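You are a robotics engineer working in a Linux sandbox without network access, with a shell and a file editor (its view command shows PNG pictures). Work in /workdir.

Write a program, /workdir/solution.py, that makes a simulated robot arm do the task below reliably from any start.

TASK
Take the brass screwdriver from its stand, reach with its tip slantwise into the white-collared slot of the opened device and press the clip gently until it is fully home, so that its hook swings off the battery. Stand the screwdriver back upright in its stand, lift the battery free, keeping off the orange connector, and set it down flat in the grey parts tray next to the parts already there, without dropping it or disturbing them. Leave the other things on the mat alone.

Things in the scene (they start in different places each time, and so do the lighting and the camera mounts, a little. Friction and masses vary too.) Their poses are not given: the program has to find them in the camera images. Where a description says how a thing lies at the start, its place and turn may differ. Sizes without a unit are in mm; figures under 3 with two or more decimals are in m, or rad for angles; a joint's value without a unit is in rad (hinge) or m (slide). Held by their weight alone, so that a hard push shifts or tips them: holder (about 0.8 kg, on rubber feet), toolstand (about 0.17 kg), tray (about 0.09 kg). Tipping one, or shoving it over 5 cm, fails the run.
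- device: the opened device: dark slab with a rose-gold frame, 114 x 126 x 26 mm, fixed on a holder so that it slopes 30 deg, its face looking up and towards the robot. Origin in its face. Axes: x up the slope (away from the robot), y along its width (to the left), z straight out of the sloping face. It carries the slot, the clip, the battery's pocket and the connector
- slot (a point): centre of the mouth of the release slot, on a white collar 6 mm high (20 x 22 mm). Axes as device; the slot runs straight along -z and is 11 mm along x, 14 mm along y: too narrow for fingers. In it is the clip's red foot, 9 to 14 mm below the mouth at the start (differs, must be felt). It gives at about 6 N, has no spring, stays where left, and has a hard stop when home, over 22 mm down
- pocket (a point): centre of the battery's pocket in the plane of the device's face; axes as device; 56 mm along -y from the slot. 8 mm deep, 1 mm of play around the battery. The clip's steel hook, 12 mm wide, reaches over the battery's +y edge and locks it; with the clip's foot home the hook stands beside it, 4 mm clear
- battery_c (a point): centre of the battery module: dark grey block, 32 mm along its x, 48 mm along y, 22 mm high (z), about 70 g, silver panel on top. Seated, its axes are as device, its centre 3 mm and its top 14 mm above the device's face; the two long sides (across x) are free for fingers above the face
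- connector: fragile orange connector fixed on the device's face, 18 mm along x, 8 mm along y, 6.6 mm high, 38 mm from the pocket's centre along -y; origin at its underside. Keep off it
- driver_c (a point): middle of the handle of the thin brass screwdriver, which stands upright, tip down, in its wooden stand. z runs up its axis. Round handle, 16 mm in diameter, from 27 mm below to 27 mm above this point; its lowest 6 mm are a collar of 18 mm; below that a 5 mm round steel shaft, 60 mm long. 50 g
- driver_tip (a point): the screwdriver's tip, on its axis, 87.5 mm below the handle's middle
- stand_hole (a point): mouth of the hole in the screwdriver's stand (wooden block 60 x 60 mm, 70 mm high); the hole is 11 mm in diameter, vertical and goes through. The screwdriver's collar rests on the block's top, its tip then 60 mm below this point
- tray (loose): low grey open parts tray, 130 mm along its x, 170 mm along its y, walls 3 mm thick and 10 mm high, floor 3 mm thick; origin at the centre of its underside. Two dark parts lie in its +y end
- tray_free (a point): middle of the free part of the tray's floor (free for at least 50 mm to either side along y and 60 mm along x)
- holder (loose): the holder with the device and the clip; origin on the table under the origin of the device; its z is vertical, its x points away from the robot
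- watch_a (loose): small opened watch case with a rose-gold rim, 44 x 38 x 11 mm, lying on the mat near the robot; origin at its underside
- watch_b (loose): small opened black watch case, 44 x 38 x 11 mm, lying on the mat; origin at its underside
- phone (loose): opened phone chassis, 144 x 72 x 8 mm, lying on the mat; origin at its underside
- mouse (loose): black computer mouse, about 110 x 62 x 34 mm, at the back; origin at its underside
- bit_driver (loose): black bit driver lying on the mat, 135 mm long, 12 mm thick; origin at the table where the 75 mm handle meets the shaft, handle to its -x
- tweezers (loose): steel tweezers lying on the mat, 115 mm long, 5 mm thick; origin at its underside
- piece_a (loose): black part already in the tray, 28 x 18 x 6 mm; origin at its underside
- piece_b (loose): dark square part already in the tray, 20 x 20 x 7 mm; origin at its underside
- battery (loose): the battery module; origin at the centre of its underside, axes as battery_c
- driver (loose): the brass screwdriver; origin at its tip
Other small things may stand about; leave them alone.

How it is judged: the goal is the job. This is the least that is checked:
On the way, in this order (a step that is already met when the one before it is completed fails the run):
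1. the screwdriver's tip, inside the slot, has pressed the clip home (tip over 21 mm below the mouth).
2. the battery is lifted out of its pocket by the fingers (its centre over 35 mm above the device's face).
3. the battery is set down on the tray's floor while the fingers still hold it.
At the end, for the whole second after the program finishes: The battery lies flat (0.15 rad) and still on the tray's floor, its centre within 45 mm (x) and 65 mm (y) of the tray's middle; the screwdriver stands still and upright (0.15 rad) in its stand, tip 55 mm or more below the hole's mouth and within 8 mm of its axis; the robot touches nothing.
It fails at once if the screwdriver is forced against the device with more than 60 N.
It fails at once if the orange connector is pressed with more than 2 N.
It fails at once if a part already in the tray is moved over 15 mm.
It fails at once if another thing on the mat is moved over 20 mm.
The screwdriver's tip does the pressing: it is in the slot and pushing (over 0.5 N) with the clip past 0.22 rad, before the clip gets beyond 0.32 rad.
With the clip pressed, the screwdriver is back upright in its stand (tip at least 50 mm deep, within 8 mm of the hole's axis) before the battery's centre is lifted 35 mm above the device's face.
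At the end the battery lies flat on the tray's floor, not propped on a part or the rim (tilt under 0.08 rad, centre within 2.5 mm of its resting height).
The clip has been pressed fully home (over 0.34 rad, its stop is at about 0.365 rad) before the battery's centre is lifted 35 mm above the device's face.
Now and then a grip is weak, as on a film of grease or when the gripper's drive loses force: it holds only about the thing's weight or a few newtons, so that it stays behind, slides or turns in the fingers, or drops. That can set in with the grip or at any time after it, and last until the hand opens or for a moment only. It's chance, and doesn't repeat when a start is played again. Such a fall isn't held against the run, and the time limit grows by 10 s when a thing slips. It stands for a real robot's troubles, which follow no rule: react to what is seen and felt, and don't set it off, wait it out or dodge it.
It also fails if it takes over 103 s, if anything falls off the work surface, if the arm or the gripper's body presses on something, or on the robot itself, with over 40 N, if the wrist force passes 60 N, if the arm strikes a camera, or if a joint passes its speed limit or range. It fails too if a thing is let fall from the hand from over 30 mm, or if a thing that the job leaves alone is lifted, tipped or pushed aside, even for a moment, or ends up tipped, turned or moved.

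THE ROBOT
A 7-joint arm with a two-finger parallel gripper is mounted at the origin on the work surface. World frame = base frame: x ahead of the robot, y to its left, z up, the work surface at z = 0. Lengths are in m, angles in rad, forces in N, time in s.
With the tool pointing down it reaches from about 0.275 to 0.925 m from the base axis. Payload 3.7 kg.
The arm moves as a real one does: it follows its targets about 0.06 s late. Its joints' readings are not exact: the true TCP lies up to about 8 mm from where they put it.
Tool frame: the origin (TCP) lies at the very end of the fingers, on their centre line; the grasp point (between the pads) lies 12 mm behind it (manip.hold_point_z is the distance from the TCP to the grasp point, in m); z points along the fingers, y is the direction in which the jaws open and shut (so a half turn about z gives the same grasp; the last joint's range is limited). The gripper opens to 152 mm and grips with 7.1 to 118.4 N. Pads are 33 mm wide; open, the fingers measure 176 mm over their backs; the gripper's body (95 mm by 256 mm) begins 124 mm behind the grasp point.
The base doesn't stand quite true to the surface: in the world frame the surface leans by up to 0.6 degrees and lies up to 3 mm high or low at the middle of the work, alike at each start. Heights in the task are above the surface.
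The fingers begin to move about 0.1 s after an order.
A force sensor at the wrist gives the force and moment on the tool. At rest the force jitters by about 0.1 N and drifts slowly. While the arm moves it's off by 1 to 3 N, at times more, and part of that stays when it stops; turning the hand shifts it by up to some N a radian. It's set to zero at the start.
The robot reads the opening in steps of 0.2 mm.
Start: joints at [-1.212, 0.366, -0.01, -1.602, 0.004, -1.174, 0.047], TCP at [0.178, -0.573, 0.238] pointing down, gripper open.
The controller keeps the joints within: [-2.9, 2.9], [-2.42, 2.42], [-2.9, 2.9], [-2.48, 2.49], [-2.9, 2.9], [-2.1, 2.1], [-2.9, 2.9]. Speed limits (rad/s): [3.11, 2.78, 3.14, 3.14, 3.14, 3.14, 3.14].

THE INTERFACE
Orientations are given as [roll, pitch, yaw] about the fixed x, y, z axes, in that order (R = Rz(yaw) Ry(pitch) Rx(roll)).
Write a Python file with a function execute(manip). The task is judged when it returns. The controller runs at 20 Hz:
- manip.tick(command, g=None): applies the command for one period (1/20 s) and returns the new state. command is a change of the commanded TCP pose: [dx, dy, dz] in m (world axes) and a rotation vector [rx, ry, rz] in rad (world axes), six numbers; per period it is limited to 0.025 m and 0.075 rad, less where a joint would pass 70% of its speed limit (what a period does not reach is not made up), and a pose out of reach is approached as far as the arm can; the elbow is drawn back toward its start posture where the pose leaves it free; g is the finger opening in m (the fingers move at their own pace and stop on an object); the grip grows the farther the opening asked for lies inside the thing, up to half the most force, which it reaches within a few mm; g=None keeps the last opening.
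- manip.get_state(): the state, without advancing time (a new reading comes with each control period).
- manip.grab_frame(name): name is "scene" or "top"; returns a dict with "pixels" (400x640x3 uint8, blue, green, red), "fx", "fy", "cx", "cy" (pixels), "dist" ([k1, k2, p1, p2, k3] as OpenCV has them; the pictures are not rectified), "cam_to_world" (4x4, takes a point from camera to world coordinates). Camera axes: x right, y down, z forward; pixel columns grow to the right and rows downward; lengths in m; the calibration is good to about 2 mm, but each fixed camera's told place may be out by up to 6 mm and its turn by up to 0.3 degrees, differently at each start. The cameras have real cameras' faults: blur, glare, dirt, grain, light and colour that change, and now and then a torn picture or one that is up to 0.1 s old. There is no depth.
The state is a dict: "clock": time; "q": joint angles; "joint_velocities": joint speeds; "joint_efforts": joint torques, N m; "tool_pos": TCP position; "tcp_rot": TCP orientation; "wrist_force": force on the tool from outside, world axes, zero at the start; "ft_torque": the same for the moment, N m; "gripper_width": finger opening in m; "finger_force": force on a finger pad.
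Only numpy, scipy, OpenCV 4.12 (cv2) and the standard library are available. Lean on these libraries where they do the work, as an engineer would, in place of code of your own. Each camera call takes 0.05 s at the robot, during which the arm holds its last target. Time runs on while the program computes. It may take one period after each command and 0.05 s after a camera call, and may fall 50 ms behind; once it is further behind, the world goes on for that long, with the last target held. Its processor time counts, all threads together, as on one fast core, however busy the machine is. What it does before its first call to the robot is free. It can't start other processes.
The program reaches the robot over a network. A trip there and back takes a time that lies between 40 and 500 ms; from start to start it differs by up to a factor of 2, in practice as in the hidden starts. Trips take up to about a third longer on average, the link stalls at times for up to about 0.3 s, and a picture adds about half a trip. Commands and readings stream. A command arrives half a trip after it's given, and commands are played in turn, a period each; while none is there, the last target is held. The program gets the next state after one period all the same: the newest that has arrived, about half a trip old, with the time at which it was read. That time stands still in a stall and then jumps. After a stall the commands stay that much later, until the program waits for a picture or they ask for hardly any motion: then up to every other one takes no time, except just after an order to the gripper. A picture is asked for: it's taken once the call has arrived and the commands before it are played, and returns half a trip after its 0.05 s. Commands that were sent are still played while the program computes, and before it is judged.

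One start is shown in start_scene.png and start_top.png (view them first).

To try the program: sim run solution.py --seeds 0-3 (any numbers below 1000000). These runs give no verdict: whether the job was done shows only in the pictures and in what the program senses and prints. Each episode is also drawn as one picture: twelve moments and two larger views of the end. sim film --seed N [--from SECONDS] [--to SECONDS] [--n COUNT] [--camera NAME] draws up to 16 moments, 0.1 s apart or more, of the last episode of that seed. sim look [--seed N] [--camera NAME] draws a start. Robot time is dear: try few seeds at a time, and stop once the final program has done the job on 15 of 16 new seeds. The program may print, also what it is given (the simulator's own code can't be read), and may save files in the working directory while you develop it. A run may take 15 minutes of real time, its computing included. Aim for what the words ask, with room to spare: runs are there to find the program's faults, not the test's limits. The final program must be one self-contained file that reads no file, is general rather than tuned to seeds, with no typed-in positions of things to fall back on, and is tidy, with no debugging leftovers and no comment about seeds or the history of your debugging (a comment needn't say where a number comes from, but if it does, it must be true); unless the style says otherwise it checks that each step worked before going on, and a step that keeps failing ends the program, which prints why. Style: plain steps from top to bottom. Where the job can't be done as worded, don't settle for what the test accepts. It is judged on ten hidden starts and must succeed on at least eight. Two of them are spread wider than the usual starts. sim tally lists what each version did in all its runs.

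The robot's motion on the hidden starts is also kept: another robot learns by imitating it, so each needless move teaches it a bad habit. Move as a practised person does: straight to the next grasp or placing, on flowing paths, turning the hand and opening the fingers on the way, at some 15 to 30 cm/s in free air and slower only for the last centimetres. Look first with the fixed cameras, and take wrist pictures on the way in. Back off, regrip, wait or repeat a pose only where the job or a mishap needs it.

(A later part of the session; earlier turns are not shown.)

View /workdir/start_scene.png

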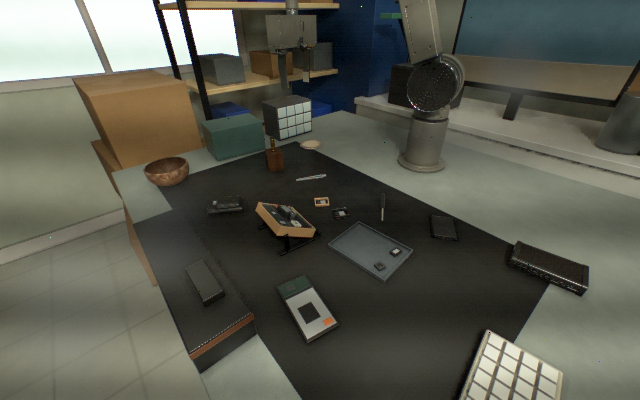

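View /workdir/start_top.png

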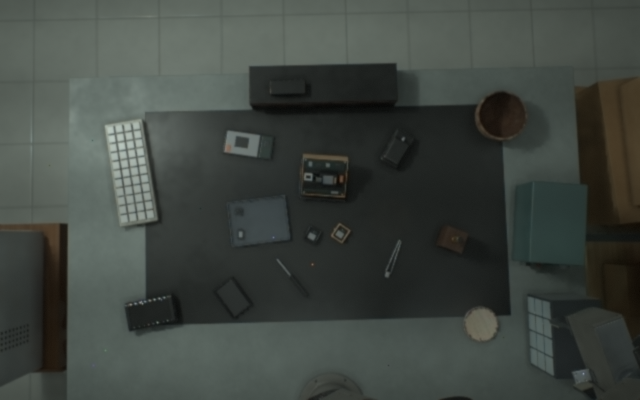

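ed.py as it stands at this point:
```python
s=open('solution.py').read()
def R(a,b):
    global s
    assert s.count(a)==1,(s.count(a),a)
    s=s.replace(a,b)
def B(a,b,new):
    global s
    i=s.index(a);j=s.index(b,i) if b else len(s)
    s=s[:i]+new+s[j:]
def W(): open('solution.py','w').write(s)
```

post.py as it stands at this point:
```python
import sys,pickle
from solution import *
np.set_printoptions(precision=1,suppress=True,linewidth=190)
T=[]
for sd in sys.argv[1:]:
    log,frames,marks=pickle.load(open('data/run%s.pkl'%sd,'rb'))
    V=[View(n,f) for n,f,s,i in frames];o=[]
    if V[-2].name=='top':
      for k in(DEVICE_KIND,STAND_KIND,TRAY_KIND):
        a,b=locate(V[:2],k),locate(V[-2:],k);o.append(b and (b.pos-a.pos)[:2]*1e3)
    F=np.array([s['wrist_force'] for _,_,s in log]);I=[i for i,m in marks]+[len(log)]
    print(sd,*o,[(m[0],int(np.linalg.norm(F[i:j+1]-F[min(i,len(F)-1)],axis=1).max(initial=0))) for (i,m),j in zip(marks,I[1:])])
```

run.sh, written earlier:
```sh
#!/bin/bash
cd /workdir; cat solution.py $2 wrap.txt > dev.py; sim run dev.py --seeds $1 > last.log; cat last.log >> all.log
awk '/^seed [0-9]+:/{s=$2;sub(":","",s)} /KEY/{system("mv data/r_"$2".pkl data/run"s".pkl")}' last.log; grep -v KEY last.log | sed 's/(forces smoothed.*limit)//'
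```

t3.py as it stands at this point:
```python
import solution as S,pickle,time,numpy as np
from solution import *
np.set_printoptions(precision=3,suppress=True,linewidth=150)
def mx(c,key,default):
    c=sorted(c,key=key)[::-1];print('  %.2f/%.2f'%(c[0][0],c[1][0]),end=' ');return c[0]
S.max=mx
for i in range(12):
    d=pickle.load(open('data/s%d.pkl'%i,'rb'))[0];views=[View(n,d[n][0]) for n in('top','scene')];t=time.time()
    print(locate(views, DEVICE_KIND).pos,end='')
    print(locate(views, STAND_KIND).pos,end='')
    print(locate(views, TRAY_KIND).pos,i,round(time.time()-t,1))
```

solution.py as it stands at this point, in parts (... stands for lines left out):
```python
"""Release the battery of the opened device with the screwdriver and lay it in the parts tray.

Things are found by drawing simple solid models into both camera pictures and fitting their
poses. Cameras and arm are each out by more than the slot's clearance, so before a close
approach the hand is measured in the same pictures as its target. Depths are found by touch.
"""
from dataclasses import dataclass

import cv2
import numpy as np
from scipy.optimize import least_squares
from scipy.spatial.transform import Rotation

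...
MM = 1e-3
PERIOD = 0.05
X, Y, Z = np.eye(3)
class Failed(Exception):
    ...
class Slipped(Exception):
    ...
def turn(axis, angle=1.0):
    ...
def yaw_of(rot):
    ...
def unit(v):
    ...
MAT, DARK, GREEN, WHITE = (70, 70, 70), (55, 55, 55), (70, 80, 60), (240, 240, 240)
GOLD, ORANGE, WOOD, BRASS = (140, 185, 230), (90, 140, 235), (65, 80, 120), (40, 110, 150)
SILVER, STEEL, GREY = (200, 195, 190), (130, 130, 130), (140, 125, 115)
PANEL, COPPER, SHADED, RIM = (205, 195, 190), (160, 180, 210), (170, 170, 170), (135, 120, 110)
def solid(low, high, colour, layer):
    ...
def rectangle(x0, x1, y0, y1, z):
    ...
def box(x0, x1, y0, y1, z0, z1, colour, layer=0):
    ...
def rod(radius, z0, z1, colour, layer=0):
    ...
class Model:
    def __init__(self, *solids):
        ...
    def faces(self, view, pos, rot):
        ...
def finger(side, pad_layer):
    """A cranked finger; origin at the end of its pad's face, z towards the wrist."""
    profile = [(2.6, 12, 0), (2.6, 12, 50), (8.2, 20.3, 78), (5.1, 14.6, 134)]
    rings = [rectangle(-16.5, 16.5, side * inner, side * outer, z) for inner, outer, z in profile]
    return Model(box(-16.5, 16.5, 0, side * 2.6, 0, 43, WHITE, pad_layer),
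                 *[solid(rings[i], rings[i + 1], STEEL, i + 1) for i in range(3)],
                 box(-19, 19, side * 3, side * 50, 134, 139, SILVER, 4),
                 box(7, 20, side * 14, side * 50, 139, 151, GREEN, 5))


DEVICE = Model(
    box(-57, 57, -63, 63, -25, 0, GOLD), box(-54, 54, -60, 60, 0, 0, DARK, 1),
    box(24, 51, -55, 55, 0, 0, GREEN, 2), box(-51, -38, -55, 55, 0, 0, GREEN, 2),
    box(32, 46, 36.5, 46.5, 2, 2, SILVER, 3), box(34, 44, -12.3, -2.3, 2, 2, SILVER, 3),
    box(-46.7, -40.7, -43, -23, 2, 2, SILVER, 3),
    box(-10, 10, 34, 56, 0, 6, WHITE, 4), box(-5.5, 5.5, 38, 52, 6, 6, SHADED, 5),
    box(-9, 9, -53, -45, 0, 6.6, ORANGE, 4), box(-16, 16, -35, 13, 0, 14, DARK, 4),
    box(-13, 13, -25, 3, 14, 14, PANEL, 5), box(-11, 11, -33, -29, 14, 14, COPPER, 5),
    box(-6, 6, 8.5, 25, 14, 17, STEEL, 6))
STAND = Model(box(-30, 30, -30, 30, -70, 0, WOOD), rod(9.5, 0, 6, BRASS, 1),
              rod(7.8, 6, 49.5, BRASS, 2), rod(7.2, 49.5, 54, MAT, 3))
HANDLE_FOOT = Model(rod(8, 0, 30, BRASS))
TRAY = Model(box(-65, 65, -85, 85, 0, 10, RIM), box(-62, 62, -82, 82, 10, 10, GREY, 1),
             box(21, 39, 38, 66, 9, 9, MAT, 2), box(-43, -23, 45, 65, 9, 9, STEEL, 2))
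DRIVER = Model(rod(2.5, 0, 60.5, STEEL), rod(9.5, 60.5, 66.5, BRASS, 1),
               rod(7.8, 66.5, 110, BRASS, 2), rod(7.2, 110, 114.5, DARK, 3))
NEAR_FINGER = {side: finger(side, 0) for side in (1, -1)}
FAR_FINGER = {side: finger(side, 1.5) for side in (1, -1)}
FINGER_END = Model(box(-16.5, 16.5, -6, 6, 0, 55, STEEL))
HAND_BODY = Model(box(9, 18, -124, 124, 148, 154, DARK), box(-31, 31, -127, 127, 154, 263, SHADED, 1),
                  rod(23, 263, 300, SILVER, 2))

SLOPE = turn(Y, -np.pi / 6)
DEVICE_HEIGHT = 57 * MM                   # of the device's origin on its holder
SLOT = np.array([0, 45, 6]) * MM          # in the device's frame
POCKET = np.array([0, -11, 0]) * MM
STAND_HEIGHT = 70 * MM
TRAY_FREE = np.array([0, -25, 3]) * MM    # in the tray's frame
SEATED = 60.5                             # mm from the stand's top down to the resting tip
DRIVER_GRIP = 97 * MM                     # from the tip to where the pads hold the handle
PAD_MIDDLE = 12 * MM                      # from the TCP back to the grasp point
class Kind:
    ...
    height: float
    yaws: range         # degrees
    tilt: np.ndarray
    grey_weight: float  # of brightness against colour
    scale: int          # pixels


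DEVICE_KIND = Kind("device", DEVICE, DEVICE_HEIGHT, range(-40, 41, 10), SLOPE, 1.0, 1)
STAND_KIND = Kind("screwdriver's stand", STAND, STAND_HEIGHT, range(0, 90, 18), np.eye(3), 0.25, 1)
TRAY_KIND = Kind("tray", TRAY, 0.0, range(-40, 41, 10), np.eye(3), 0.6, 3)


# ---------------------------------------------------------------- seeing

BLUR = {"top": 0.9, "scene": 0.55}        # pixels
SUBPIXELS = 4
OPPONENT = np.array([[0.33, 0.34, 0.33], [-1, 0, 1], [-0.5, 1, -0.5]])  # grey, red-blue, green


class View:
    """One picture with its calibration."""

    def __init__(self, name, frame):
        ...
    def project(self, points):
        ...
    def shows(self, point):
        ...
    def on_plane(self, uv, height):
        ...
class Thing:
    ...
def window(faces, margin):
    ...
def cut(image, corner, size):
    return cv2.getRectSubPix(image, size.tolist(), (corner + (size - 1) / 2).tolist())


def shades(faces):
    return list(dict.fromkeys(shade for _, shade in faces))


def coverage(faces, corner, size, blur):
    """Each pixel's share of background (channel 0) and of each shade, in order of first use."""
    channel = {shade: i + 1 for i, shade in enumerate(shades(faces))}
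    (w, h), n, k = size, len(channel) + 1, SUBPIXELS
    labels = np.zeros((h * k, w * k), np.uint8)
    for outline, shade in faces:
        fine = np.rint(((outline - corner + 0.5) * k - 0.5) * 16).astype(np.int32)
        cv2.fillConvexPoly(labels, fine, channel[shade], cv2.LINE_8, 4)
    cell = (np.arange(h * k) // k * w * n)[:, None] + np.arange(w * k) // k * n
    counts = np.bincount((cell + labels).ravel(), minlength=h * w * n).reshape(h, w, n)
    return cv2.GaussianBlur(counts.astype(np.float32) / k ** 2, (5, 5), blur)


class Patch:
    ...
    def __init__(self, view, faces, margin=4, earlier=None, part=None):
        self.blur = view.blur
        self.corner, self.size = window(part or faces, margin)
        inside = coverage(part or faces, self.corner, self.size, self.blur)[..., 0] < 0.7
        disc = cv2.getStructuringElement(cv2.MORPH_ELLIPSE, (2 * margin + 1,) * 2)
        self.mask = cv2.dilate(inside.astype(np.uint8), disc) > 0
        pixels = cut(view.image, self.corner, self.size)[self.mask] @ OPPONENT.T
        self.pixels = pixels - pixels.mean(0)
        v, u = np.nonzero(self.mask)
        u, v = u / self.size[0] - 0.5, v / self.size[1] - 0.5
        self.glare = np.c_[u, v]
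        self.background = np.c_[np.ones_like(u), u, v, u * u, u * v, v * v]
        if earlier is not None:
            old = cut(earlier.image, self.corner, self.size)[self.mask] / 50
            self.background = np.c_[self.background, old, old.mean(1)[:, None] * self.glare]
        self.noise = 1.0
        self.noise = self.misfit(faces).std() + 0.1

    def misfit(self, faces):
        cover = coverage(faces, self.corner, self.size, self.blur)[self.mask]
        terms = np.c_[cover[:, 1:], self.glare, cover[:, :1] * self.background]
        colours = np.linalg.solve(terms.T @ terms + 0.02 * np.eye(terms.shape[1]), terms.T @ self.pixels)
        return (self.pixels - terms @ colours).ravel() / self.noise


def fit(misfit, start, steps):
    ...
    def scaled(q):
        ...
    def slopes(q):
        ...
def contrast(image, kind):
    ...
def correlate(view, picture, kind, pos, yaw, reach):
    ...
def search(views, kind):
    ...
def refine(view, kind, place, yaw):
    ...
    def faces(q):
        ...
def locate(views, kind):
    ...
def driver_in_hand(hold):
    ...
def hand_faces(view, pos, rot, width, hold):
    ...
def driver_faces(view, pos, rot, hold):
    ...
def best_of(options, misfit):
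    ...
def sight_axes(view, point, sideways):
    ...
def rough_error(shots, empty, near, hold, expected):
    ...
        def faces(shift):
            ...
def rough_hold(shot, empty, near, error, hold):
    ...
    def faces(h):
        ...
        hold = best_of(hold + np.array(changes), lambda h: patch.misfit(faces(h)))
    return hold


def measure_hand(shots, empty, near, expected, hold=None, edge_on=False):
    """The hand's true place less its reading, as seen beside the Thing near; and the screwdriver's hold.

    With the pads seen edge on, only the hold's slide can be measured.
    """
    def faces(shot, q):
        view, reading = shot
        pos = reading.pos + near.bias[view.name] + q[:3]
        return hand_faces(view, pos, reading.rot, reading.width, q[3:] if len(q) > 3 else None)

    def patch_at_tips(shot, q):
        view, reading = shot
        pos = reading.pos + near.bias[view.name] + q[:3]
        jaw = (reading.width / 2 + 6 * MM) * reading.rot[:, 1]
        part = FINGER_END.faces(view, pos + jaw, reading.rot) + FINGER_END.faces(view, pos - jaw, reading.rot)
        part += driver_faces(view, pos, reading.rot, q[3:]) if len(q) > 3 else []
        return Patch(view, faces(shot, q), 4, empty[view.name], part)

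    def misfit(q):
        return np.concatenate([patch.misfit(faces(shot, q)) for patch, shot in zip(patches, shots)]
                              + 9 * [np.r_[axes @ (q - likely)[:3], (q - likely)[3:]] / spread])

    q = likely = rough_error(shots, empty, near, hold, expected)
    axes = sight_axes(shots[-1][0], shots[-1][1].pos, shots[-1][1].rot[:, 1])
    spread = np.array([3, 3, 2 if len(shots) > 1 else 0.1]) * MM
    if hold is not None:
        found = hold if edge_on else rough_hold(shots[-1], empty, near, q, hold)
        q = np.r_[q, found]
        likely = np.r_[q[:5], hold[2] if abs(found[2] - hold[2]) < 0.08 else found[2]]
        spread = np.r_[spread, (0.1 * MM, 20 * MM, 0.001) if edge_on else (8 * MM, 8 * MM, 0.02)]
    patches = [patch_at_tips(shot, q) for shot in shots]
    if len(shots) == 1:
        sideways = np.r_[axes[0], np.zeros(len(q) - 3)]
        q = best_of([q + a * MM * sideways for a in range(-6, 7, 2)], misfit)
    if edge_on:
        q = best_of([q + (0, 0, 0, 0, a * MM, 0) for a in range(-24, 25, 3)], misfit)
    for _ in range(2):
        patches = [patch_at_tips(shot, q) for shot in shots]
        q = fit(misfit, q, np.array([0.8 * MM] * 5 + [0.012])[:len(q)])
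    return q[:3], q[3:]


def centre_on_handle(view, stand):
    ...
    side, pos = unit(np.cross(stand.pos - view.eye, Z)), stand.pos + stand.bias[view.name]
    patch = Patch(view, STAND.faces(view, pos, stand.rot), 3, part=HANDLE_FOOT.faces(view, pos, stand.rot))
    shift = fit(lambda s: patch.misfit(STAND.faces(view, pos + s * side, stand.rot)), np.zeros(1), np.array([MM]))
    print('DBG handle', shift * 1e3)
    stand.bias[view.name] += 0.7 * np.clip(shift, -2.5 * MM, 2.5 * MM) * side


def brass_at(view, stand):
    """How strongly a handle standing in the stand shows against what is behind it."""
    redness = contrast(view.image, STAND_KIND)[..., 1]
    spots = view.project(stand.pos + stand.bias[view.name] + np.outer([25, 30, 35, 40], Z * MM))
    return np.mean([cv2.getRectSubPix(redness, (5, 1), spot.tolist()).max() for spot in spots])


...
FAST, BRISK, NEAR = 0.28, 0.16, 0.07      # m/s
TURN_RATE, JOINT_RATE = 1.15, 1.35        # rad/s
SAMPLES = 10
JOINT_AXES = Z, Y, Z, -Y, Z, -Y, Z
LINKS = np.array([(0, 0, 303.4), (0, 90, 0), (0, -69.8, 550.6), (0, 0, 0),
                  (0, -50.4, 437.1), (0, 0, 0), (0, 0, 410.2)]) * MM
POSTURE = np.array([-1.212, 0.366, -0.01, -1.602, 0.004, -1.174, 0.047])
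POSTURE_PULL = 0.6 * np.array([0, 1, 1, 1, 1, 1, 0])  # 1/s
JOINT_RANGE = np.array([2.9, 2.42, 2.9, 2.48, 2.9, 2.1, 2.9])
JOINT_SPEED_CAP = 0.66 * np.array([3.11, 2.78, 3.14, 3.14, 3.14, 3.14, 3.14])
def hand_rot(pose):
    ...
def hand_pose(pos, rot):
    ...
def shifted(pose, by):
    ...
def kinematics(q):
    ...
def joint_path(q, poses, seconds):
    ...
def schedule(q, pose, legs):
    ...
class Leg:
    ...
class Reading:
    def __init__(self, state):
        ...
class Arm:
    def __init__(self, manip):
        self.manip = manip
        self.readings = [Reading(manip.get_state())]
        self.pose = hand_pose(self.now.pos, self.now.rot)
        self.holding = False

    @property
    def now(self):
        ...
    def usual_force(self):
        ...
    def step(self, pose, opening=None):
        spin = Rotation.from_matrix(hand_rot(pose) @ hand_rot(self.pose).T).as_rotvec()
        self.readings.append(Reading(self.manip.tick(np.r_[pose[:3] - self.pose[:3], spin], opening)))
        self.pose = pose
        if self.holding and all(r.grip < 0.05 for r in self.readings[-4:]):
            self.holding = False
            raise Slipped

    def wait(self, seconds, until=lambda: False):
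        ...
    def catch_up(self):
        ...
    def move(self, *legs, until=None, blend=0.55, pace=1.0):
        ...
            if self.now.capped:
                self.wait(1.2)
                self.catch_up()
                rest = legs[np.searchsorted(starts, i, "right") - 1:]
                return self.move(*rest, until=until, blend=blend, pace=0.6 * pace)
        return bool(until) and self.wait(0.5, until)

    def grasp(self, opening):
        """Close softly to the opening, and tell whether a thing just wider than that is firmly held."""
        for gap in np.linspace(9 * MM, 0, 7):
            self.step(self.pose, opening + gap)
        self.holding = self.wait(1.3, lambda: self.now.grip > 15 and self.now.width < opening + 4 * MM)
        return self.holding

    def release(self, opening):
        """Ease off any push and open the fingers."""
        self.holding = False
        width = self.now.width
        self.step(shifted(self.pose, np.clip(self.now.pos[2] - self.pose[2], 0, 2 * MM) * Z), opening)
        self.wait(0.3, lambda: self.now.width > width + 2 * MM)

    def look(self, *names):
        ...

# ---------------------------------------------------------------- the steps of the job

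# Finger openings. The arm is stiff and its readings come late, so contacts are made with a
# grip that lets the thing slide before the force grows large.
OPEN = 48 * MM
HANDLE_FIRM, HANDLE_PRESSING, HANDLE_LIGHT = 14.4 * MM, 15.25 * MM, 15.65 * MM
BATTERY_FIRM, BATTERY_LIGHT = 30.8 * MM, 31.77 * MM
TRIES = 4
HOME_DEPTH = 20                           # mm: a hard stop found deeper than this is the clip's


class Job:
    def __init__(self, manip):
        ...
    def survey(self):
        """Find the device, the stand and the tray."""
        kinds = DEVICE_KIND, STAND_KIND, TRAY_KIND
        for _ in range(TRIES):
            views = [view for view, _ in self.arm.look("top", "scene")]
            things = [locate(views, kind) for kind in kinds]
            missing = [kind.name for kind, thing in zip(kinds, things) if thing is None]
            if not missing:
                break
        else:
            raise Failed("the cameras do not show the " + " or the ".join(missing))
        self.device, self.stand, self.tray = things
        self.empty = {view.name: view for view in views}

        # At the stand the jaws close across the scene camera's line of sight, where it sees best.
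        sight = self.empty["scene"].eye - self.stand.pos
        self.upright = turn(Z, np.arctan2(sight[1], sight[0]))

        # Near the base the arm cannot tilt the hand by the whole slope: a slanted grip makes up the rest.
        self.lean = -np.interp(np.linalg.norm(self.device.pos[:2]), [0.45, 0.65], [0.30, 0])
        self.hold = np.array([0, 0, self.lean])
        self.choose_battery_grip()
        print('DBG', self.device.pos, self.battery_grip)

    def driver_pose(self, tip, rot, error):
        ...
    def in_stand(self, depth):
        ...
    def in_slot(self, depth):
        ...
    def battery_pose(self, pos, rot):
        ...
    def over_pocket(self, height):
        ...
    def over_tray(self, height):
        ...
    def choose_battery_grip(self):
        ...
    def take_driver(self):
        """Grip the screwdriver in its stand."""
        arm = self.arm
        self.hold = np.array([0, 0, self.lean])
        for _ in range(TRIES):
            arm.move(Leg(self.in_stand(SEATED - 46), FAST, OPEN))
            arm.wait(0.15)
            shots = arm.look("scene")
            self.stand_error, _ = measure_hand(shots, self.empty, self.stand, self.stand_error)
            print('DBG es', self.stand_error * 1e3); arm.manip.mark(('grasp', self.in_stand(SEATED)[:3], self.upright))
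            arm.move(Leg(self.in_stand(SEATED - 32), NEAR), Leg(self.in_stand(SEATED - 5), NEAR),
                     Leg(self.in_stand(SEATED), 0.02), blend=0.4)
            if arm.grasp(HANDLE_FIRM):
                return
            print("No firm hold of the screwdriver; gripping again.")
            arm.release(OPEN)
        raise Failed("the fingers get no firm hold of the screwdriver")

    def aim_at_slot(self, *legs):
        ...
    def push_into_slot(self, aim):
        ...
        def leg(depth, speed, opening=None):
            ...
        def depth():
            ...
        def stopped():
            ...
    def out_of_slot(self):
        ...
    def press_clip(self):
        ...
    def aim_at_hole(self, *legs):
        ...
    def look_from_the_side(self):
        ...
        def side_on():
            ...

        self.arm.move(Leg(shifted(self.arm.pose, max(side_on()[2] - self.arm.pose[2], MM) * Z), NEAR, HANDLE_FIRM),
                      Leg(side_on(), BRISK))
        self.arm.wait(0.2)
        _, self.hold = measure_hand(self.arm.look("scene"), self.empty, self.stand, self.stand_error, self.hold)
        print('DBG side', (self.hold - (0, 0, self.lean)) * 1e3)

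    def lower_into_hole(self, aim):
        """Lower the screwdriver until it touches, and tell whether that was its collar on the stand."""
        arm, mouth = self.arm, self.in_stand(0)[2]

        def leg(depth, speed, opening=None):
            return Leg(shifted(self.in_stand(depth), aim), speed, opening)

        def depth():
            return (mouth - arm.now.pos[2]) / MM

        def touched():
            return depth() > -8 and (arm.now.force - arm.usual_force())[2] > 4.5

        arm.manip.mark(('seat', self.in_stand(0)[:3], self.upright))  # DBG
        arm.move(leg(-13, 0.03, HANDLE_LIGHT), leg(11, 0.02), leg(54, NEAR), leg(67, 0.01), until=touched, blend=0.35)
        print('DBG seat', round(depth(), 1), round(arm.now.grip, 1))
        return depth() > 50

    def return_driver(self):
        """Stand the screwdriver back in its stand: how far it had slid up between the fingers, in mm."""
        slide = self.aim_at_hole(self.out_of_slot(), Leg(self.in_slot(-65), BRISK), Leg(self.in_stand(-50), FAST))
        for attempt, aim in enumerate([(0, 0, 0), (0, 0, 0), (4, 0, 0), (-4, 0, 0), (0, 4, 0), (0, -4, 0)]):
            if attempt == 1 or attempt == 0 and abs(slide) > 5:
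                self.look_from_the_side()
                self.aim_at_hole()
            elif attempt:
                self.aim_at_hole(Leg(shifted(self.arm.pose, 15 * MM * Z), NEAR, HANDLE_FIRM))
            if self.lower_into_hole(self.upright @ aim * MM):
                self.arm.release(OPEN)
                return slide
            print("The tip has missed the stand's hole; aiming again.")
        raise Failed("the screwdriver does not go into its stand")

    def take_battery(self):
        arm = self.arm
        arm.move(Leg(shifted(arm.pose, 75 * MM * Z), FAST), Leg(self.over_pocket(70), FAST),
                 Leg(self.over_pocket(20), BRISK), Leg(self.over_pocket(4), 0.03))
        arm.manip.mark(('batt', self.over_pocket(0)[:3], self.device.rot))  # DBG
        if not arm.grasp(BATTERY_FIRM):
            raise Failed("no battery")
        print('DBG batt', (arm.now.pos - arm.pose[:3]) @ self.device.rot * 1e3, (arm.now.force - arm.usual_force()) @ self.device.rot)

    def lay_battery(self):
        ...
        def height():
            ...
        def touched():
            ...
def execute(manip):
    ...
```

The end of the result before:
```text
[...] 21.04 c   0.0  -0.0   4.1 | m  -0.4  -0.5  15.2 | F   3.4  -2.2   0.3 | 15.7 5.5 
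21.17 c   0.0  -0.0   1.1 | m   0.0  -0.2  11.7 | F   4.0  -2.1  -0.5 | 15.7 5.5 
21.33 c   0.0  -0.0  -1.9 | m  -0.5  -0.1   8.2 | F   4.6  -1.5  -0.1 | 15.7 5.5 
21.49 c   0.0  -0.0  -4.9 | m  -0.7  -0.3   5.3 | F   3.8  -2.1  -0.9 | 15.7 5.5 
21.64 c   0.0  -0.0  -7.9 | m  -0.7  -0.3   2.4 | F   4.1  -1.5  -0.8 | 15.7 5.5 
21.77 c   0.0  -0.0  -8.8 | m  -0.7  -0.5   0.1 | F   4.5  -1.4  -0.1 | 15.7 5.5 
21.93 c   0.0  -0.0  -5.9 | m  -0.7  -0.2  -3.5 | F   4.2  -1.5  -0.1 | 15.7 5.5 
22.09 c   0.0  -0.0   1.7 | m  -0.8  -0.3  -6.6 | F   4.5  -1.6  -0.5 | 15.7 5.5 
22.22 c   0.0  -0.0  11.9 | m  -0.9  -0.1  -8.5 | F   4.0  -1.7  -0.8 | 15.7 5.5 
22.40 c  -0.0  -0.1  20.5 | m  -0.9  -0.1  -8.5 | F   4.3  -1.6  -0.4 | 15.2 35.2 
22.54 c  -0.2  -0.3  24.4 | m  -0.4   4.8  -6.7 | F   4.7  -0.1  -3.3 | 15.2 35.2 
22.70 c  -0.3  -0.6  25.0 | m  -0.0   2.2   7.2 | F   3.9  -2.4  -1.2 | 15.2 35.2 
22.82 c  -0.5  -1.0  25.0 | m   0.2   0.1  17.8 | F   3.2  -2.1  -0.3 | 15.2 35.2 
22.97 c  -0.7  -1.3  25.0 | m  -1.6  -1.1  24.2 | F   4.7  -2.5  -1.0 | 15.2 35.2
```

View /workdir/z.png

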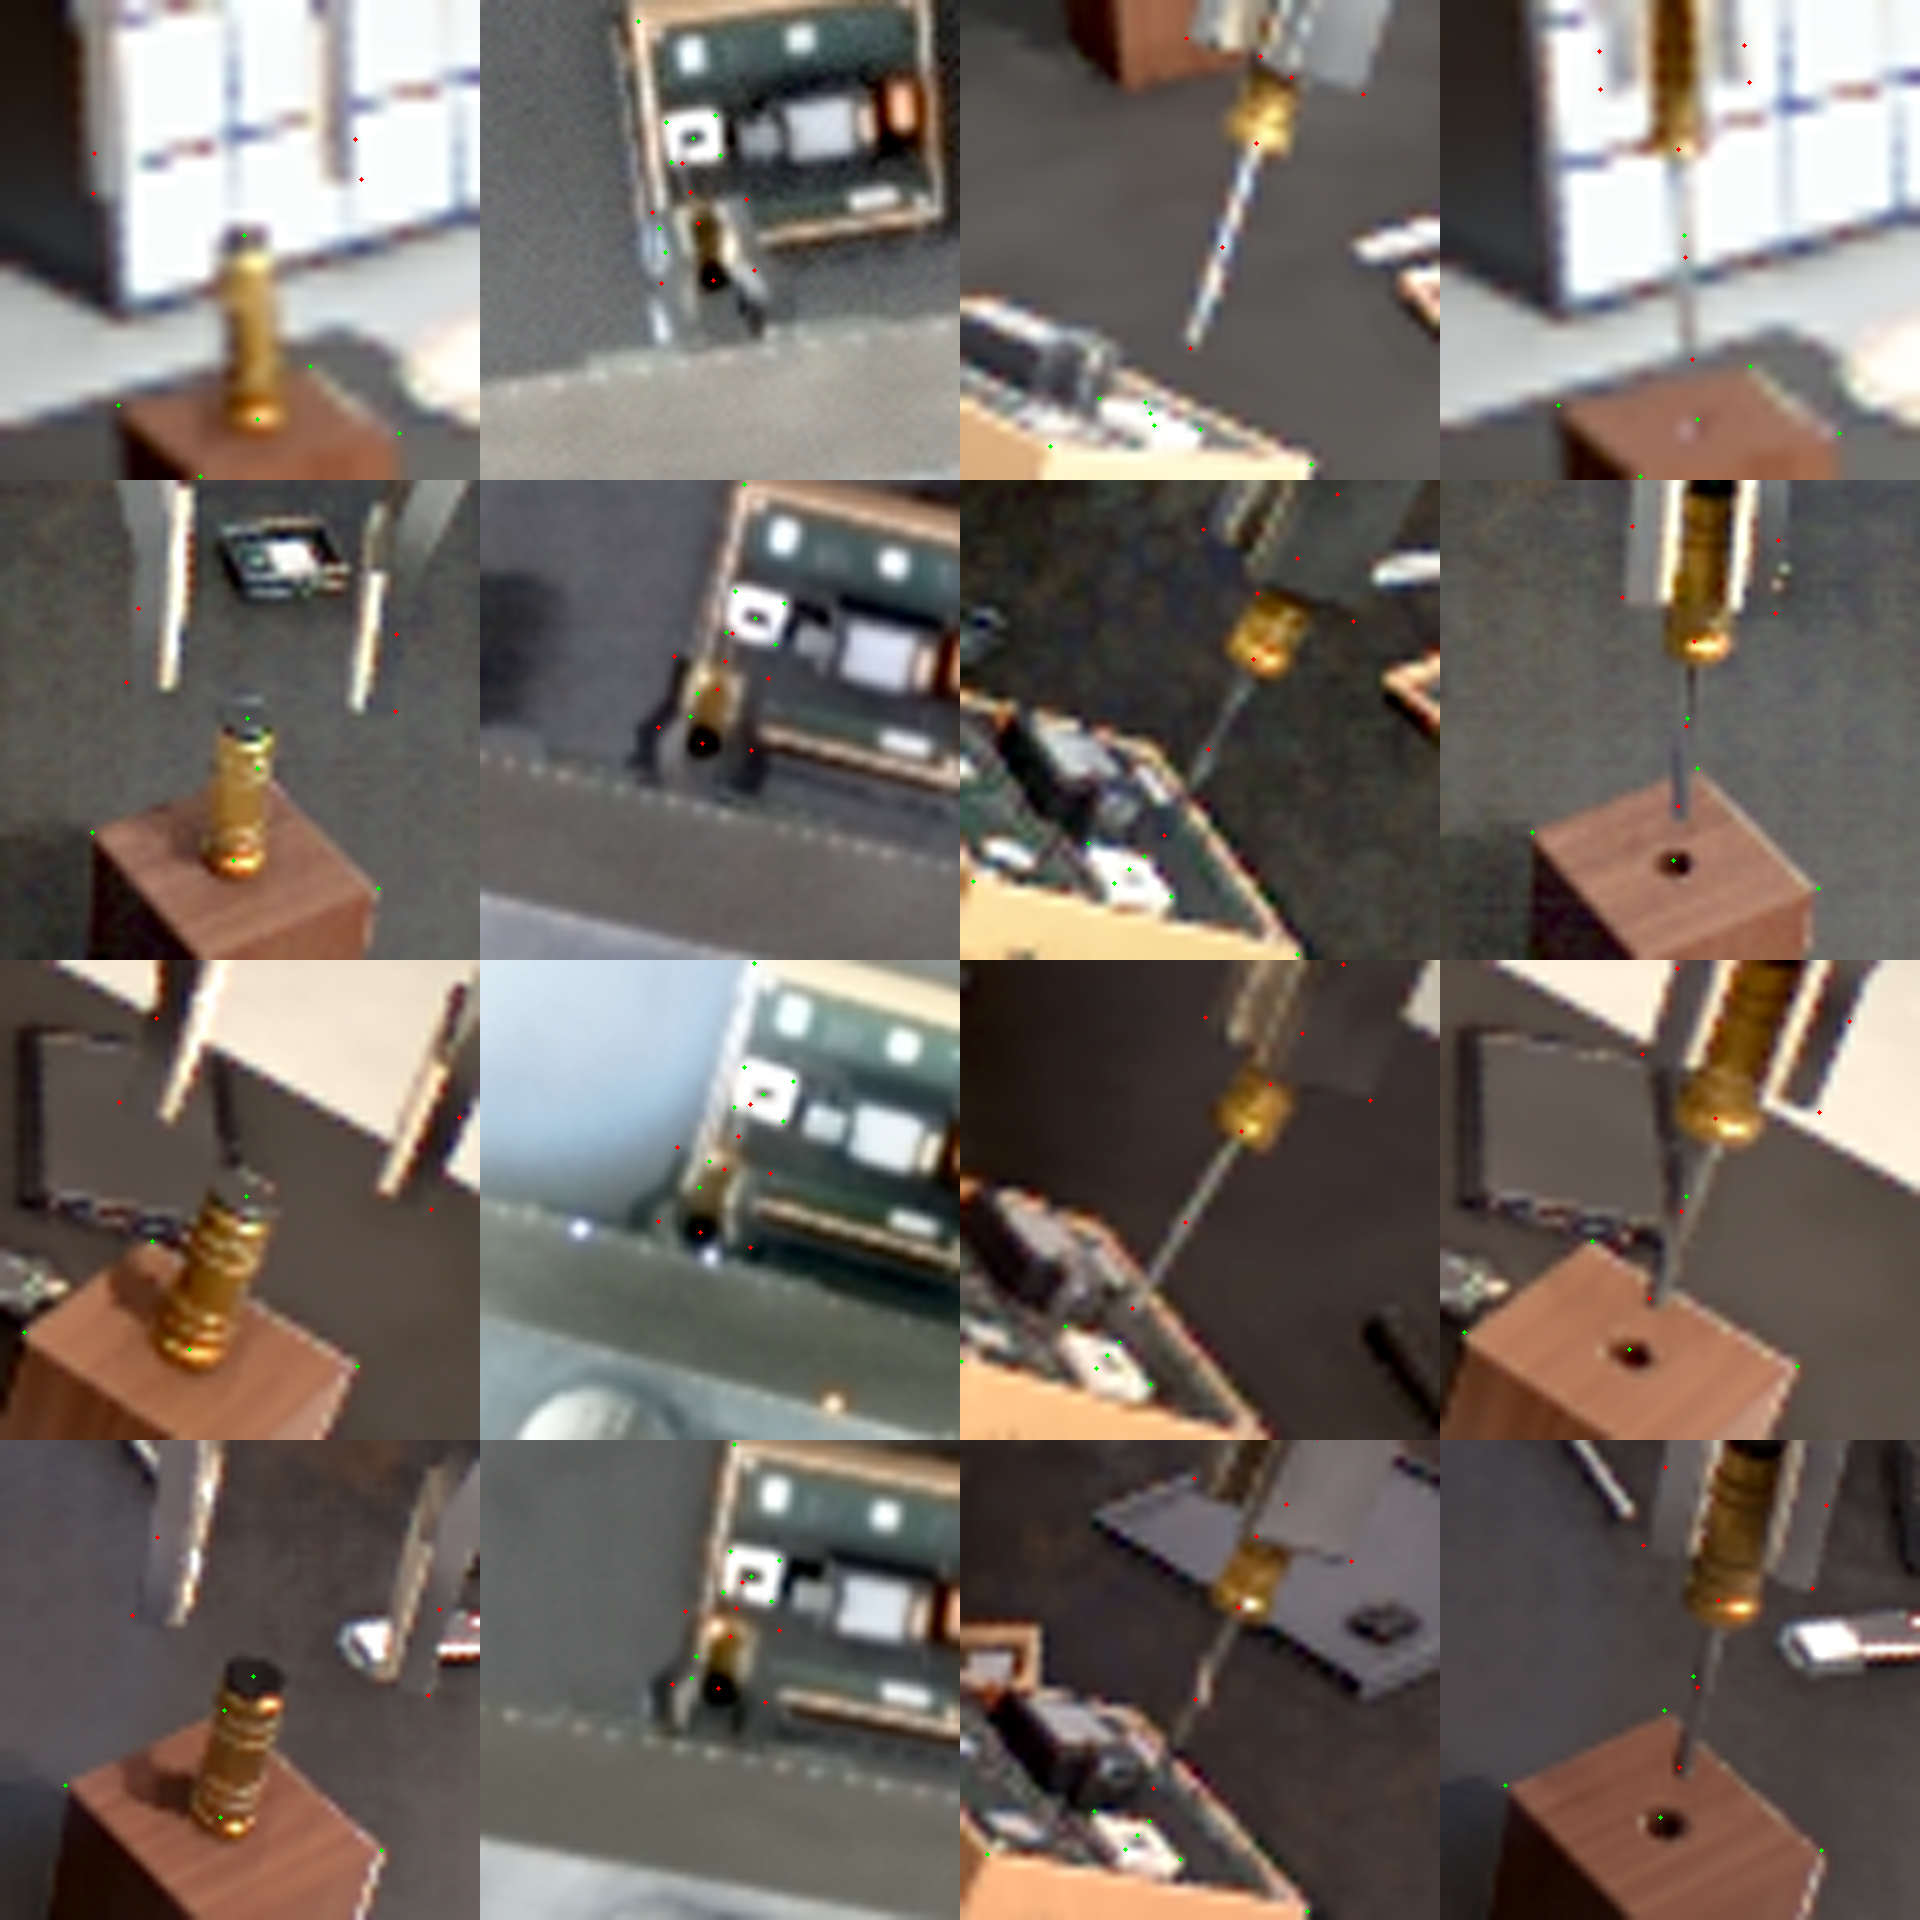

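```bash
cd /workdir; export OPENBLAS_NUM_THREADS=1; cat > t13.py <<'E'
import pickle,numpy as np
src=open('solution.py').read()
for o in (0,1,2,3):
    s=src.replace("-25, 0, GOLD), box(-54, 54, -60, 60, 0, 0,",f"{o-25}, {o}, GOLD), box(-54, 54, -60, 60, {o}, {o},").replace(", 2, 2, SILVER",f", {2+o*.5}, {2+o*.5}, SILVER")
    g={'__name__':'__main__'};exec(s,g);r=[]
    for i in range(12):
        d=pickle.load(open('data/s%d.pkl'%i,'rb'))[0];V=[g['View'](n,d[n][0]) for n in('top','scene')];t=g['locate'](V,g['DEVICE_KIND'])
        r.append([g['Patch'](v,g['DEVICE'].faces(v,t.pos+t.bias[v.name],t.rot)).noise for v in V])
    print(o,np.mean(r,0))
E
python3 t13.py
```

```text
0 [ 6.76859283 12.02427913]
1 [ 6.73580091 11.73095273]
2 [ 6.77538282 12.00377093]
3 [ 6.85972776 12.87864678]
```

```bash
cd /workdir; export OPENBLAS_NUM_THREADS=1; python3 - <<'E'
from ed import *
R("-25, 0, GOLD), box(-54, 54, -60, 60, 0, 0,","-23.7, 1.3, GOLD), box(-54, 54, -60, 60, 1.3, 1.3,")
import ed; ed.s=ed.s.replace(", 2, 2, SILVER",", 2.5, 2.5, SILVER")
R("DEVICE_HEIGHT = 57","DEVICE_HEIGHT = 56")
# cheaper rough stage
R("def coverage(faces, corner, size, blur):","def coverage(faces, corner, size, blur, subpixels=2):")
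R("len(channel) + 1, SUBPIXELS","len(channel) + 1, subpixels")
R("SUBPIXELS = 4\n","")
R("        pixels = cut(view.image","        self.subpixels = 4 if self.mask.size < 8000 else 2\n        pixels = cut(view.image")
R("self.size, self.blur)[self.mask]","self.size, self.blur, self.subpixels)[self.mask]")
R("q = likely = rough_error(shots, empty, near, hold, expected)","q = likely = expected if edge_on else rough_error(shots, empty, near, hold, expected)")
R("    With the pads seen edge on, only the hold's slide can be measured.","    edge_on: the pads are seen edge on, where they were measured before; of the hold only the slide shows.")
B("    def grasp(","    def release",'''    def grasp(self, opening, force):
        """Close softly while the joints settle, and tell whether a thing is then held with that force."""
        for gap in np.linspace(12 * MM, 0, 12):
            self.step(self.pose, opening + gap)
        self.holding = self.wait(1.3, lambda: self.now.grip > force and self.now.width < opening + 2 * MM)
        return self.holding

''')
R("arm.grasp(HANDLE_FIRM)","arm.grasp(HANDLE_FIRM, 15)")
R("BATTERY_FIRM, BATTERY_LIGHT = 30.8 * MM, 31.77 * MM","BATTERY_FIRM, BATTERY_PULLING, BATTERY_LIGHT = 30.8 * MM, 31.7 * MM, 31.77 * MM")
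B("    def lower_into_hole","    def return_driver",'''    def lower_into_hole(self, aim):
        """Lower the screwdriver until it rests on something, and tell whether its tip is then down the hole."""
        arm, mouth, free = self.arm, self.in_stand(0)[2], self.arm.now.force[2]

        def leg(depth, speed, opening=None):
            return Leg(shifted(self.in_stand(depth), aim), speed, opening)

        def depth():
            return (mouth - arm.now.pos[2]) / MM

        def resting():
            return depth() > -8 and all(r.force[2] - free > 3.5 for r in arm.readings[-2:])

        arm.manip.mark(('seat', self.in_stand(0)[:3], self.upright))  # DBG
        down = leg(54, NEAR), leg(67, 0.01)
        arm.move(leg(-13, 0.03, HANDLE_LIGHT), leg(11, 0.018), *down, until=resting, blend=0.35)
        if depth() < 50 and arm.wait(0.6, lambda: depth() > 4 and arm.now.force[2] - free < 1.2):
            print('DBG graze')
            arm.move(*down, until=resting, blend=0.35)  # the tip only grazed the hole's edge
        print('DBG seat', round(depth(), 1), round(arm.now.grip, 1))
        return depth() > 50

''')
B("    def take_battery",None,'''    def look_at_everything(self):
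        """After a mishap: take the hand out of the way and look again. Views of it all, and of what has changed."""
        self.arm.move(Leg(shifted(self.arm.pose, max(0.22 - self.arm.pose[2], MM) * Z), BRISK, OPEN),
                      Leg(self.aside, FAST))
        views = [view for view, _ in self.arm.look("top", "scene")]
        self.device = locate(views, DEVICE_KIND) or self.device
        return views, [changes(view, self.empty[view.name]) for view in views]

    def driver_stands(self, view):
        return brass_at(view, self.stand) > 0.55 * brass_at(self.empty["scene"], self.stand)

    def recover_driver(self):
        """The screwdriver has left the fingers: make sure that it stands in its stand."""
        arm = self.arm
        print("The screwdriver has slipped from the fingers.")
        print('DBG at', arm.now.clock, arm.now.pos)
        if np.linalg.norm(arm.lost_at[:2] - self.in_stand(0)[:2]) < 15 * MM:
            arm.move(Leg(self.in_stand(-10), BRISK, OPEN))
            if self.driver_stands(arm.look("scene")[0][0]):
                return
        views, _ = self.look_at_everything()
        if not self.driver_stands(views[1]):
            raise Failed("the screwdriver has fallen")

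    def release_clip(self):
        """Press the clip home with the screwdriver and stand the screwdriver back."""
        for _ in range(TRIES):
            depth, slide = None, 0
            try:
                self.take_driver()
                depth = self.press_clip()
                slide = self.return_driver()
            except Slipped:
                self.recover_driver()
            if depth is not None and depth - max(slide - 3, 0) > HOME_DEPTH:
                return
        raise Failed("the clip could not be pressed home")

    def take_battery_from_pocket(self):
        """Grip the battery in its pocket: the legs that lift it clear."""
        arm = self.arm
        arm.move(Leg(shifted(arm.pose, max(self.in_stand(-15)[2] - arm.pose[2], MM) * Z), FAST, OPEN),
                 Leg(self.over_pocket(70), FAST), Leg(self.over_pocket(22), BRISK), Leg(self.over_pocket(5.5), 0.03))
        arm.manip.mark(('batt', self.over_pocket(0)[:3], self.device.rot))  # DBG
        self.grip_battery()
        print('DBG batt', (arm.now.pos - arm.pose[:3]) @ self.device.rot * 1e3, (arm.now.force - arm.usual_force()) @ self.device.rot)
        # The hand has given way to the battery as it closed: lift from where it is now.
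        return [Leg(shifted(self.over_pocket(19), arm.now.pos - arm.pose[:3]), 0.05),
                Leg(self.over_pocket(45), BRISK), Leg(self.over_pocket(75), BRISK, BATTERY_FIRM)]

    def take_fallen_battery(self, battery):
        """Grip the battery where it lies flat: the legs that lift it clear."""
        def above(height):
            return self.battery_pose(battery.pos + height * MM * Z, battery.rot)

        facing = np.arctan2(battery.pos[1], battery.pos[0])
        self.battery_grip = (1 if yaw_of(battery.rot) < facing else -1), 0
        self.arm.move(Leg(above(140), FAST, OPEN + 8 * MM), Leg(above(35), BRISK), Leg(above(12), 0.04))
        self.grip_battery()
        self.battery_grip = (1 if yaw_of(self.tray.rot) < np.arctan2(self.tray.pos[1], self.tray.pos[0]) + 0.9 * self.battery_grip[0] else -1), 0
        lifted = [shifted(self.arm.pose, height * MM * Z) for height in (20, 140)]
        return [Leg(lifted[0], 0.05), Leg(lifted[1], BRISK, BATTERY_FIRM)]

    def grip_battery(self):
        for _ in range(2):
            if self.arm.grasp(BATTERY_PULLING, 5):
                return
            self.arm.release(OPEN)
        raise Slipped

    def lay_battery(self, lift):
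        """Carry the battery to the tray, set it on the floor and let go."""
        arm = self.arm

        def height():
            return (arm.now.pos[2] - self.over_tray(0)[2]) / MM

        def touched():
            return height() < 25 and (arm.now.force - arm.usual_force())[2] > 4

        arm.move(*lift, Leg(self.over_tray(105), FAST), Leg(self.over_tray(32), BRISK),
                 Leg(self.over_tray(20), 0.03, BATTERY_LIGHT), Leg(self.over_tray(4), 0.009), until=touched)
        print('DBG floor', round(height(), 1), round(arm.now.grip, 1), arm.now.clock)
        arm.release(OPEN)
        arm.move(Leg(self.over_tray(90), BRISK))

    def move_battery(self):
        """Lift the battery out of its pocket and set it down in the tray."""
        fallen = None
        for _ in range(TRIES):
            try:
                lift = self.take_fallen_battery(fallen) if fallen else self.take_battery_from_pocket()
                self.lay_battery(lift)
                return
            except Slipped:
                print("The battery has slipped from the fingers.")
                print('DBG at', self.arm.now.clock, self.arm.now.pos)
                fallen = self.find_battery()
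        raise Failed("the battery keeps slipping from the fingers")

    def find_battery(self):
        """After a slip: the battery where it has fallen, or None if it is in its pocket."""
        if np.linalg.norm(self.arm.lost_at - self.over_pocket(0)[:3]) < 19 * MM:
            return None
        _, changed = self.look_at_everything()
        return locate(changed, BATTERY_KIND)


def execute(manip):
    job = Job(manip)
    try:
        job.survey()
        job.release_clip()
        job.move_battery()
        print("Done: the battery lies in the tray and the screwdriver stands in its stand.")
    except Failed as reason:
        print("Stopped:", reason)
''')
R("            self.holding = False\n            raise Slipped","            self.holding, self.lost_at = False, self.readings[-5].pos\n            raise Slipped")
R("        self.holding = False\n\n    @property","        self.holding = False\n        self.lost_at = self.now.pos  # where the hand was when it last lost a thing\n\n    @property")
R("def brass_at",'''def changes(view, earlier):
    """The view with everything that the earlier one shows as well painted over like the mat."""
    light = cv2.GaussianBlur(earlier.image + 5, (0, 0), 30) / cv2.GaussianBlur(view.image + 5, (0, 0), 30)
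    changed = copy(view)
    changed.image = view.image * light - earlier.image + np.float32(MAT)
    return changed


def brass_at''')
R("from dataclasses","from copy import copy\nfrom dataclasses")
R("NEAR_FINGER = ","BATTERY = Model(box(-16, 16, -24, 24, 0, 22, DARK), box(-13, 13, -16, 16, 22, 22, PANEL, 1))\nNEAR_FINGER = ")
R("0.6, 3)\n",'0.6, 3)\nBATTERY_KIND = Kind("battery", BATTERY, 1.5 * MM, range(-90, 90, 20), np.eye(3), 1.0, 1)\n')
W()
E
python3 -c "import solution" && ./run.sh 10 && ./run.sh 12-21 | grep -v "drawn\|printed"; python3 post.py 10 $(seq 12 21)
```

```text
seed 10: ran (35.28 s, 1.68 s of it while the program computed)
  peaks : {'wrist_N': 18.22, 'joint_speed': 0.4}
  printed:
    DBG [ 0.631 -0.039  0.056] (1, 0)
    DBG es [-5.236  2.777 -0.073]
    DBG ed [0.865 6.466 1.81 ] hold [-6.091 -3.285 28.15 ]
    DBG stop True 26.0 giving 5.9 38
    DBG back [ 0.    -0.113  2.64 ] 1.4
    DBG seat 59.5 5.6
    DBG batt [-1.499 -0.857 -1.087] [-0.428  0.294 -0.643]
    DBG floor 15.6 7.1 32.2
    Done: the battery lies in the tray and the screwdriver stands in its stand.
seed 10 drawn, picture: /workdir/pics/film_34_10.png
1 run
seed 12: ran (38.96 s, 2.2 s of it while the program computed)
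  peaks : {'wrist_N': 17.16, 'joint_speed': 0.32}
    DBG [ 0.705 -0.063  0.056] (1, 0)
    DBG es [-2.792  5.644  0.022]
    DBG ed [1.474 9.579 2.078] hold [-3.574 -4.645 14.582]
    DBG stop True 26.1 giving 6.5 40
    DBG back [0.    0.516 1.63 ] 1.7
    DBG seat 61.6 5.5
    DBG batt [ 0.768 -0.473  0.73 ] [-0.557 -0.38   0.696]
    DBG floor 17.6 10.4 35.75
    Done: the battery lies in the tray and the screwdriver stands in its stand.
seed 13: ran (51.59 s, 3.93 s of it while the program computed)
  peaks : {'wrist_N': 27.43, 'joint_speed': 0.45}
    DBG [0.559 0.125 0.056] (1, 0)
    DBG es [-5.397  4.524  1.308]
    DBG ed [0.805 9.7   3.358] hold [-5.992 -4.011  5.132]
    DBG stop True 25.2 giving 6.3 40
    DBG back [0.    0.693 3.241] -0.1
    DBG seat 12.3 5.6
    The tip has missed the stand's hole; aiming again.
    DBG side [-11.424   4.953 -18.231]
    DBG back [-0.     3.092  0.465] -2.4
    DBG seat 21.6 24.5
    The tip has missed the stand's hole; aiming again.
    DBG back [-0.    -2.552  0.791] 11.4
    DBG seat 64.9 22.9
    DBG batt [-0.107 -0.991  0.068] [-0.66   0.572 -0.139]
    DBG floor 14.3 9.5 48.5417
    Done: the battery lies in the tray and the screwdriver stands in its stand.
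seed 14: ran (37.26 s, 2.42 s of it while the program computed)
  peaks : {'wrist_N': 24.25, 'joint_speed': 0.44}
    DBG [ 0.686 -0.034  0.056] (1, 0)
    DBG es [-7.304  5.626  2.681]
    DBG ed [1.381 9.208 5.588] hold [-3.493 -1.87  -5.21 ]
    DBG stop True 25.2 giving 6.3 40
    DBG back [0.    1.332 1.495] 1.1
    DBG seat 59.6 5.5
    DBG batt [ 0.902 -1.173  0.789] [-0.17  -0.141 -0.367]
    DBG floor 18.0 8.4 34.1333
    Done: the battery lies in the tray and the screwdriver stands in its stand.
seed 15: ran (40.24 s, 2.48 s of it while the program computed)
  peaks : {'wrist_N': 20.15, 'joint_speed': 0.45}
    DBG [0.549 0.065 0.056] (-1, 0)
    DBG es [-2.91   4.942  1.077]
    DBG ed [0.507 9.683 1.889] hold [-0.975 -2.361  5.343]
    DBG stop True 26.1 giving 6.2 38
    DBG back [-0.     1.185  0.844] -0.5
    DBG seat 62.5 5.6
    DBG batt [-0.944 -1.388  0.34 ] [-0.667 -0.028  0.455]
    DBG floor 15.4 7.6 36.9417
    Done: the battery lies in the tray and the screwdriver stands in its stand.
seed 16: ran (37.38 s, 2.46 s of it while the program computed)
  peaks : {'wrist_N': 21.51, 'joint_speed': 0.38}
    DBG [0.612 0.014 0.055] (-1, 0)
    DBG es [-2.169  3.436  0.959]
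    DBG ed [1.407 6.811 3.198] hold [-1.571 -2.178  0.115]
    DBG stop True 25.6 giving 5.9 37
    DBG back [-0.     0.611  0.363] 1.6
    DBG seat 60.5 5.6
    DBG batt [ 1.168 -0.529  0.617] [1.935 0.628 1.02 ]
    DBG floor 17.4 7.6 34.3167
    Done: the battery lies in the tray and the screwdriver stands in its stand.
seed 17: ran (36.16 s, 2.73 s of it while the program computed)
  peaks : {'wrist_N': 20.87, 'joint_speed': 0.37}
    DBG [0.653 0.023 0.056] (1, 0)
    DBG es [-6.563  3.79   1.902]
    DBG ed [1.089 9.432 3.485] hold [-4.987 -0.602 13.95 ]
    DBG stop True 24.7 giving 6.3 33
    DBG back [-0.     0.628  2.778] -0.8
    DBG seat 57.0 5.5
    DBG batt [-1.172 -0.739 -0.788] [-0.025  1.459 16.024]
    DBG floor 14.3 8.2 33.0333
    Done: the battery lies in the tray and the screwdriver stands in its stand.
seed 18: stopped at 50.76 s: the force at the wrist passed 60 N (50.76 s, 5.64 s of it while the program computed)
  peaks : {'wrist_N': 60.5, 'joint_speed': 0.43}
    DBG [0.645 0.071 0.056] (1, 0)
    DBG es [-2.899  4.519 -0.131]
    DBG ed [ 2.572 10.831  2.814] hold [ -6.073  -6.078 156.597]
    The screwdriver sits badly in the fingers; standing it back to grip it again.
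    DBG back [-0.     1.104  3.132] -1.8
    DBG seat 62.4 5.5
    DBG es [1.85  8.043 3.297]
    DBG ed [ 1.957 10.601  1.41 ] hold [-0.533 -0.227 11.128]
    DBG stop True 26.8 giving 6.1 42
    DBG back [ 0.     0.589 -0.045] -1.1
    DBG seat 14.9 5.9
    The tip has missed the stand's hole; aiming again.
    DBG side [ 4.197 11.002 45.295]
    DBG back [ 0.     2.927 -1.525] 0.6
seed 19: ran (42.22 s, 3.31 s of it while the program computed)
  peaks : {'wrist_N': 20.08, 'joint_speed': 0.44}
    DBG [0.521 0.051 0.056] (-1, 0)
    DBG es [-6.832  7.366  1.926]
    DBG ed [0.441 9.779 3.429] hold [-5.274 -5.521 13.732]
    DBG stop True 26.7 giving 6.0 42
    DBG back [-0.     0.97   5.321] 1.7
    DBG seat 58.7 5.6
    DBG batt [-1.063 -1.874 -0.331] [-0.218 -0.349 10.627]
    DBG floor 13.7 8.1 38.975
    Done: the battery lies in the tray and the screwdriver stands in its stand.
seed 20: ran (37.17 s, 2.14 s of it while the program computed)
  peaks : {'wrist_N': 21.44, 'joint_speed': 0.47}
    DBG [ 0.551 -0.026  0.056] (-1, 0)
    DBG es [-0.473 -5.132  3.856]
    DBG ed [-1.551 -0.623  2.712] hold [-3.235  0.344 19.827]
    DBG stop True 26.0 giving 5.9 43
    DBG back [-0.    -0.478  0.734] -1.2
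    DBG seat 60.1 6.0
    DBG batt [ 0.401 -0.729  0.711] [-0.292  0.012 -0.427]
    DBG floor 15.3 7.6 34.0417
    Done: the battery lies in the tray and the screwdriver stands in its stand.
seed 21: ran (35.93 s, 1.47 s of it while the program computed)
  peaks : {'wrist_N': 16.91, 'joint_speed': 0.44}
    DBG [ 0.699 -0.111  0.057] (1, 0)
    DBG es [ 0.68  -0.712  0.572]
    DBG ed [3.693 8.073 5.302] hold [-9.44  -3.563 22.262]
    DBG stop True 26.6 giving 5.8 44
    DBG back [-0.    -0.004  1.613] -1.1
    DBG seat 63.0 5.6
    DBG batt [0.926 0.043 0.272] [-1.061  0.114 13.646]
    DBG floor 14.5 7.6 32.825
    Done: the battery lies in the tray and the screwdriver stands in its stand.
10 run
10 [('grasp', 5), ('press', 16), ('seat', 13), ('batt', 19)]
12 [('grasp', 3), ('press', 17), ('seat', 11), ('batt', 17)]
13 [('grasp', 3), ('press', 20), ('seat', 15), ('seat', 29), ('seat', 13), ('batt', 20)]
14 [('grasp', 4), ('press', 24), ('seat', 12), ('batt', 20)]
15 [('grasp', 2), ('press', 17), ('seat', 13), ('batt', 20)]
16 [('grasp', 5), ('press', 21), ('seat', 11), ('batt', 19)]
17 [('grasp', 3), ('press', 19), ('seat', 12), ('batt', 20)]
18 [('grasp', 3), ('seat', 10), ('grasp', 4), ('press', 18), ('seat', 15), ('seat', 11)]
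19 [('grasp', 3), ('press', 15), ('seat', 11), ('batt', 20)]
20 [('grasp', 4), ('press', 21), ('seat', 12), ('batt', 16)]
21 [('grasp', 3), ('press', 16), ('seat', 12), ('batt', 17)]
```

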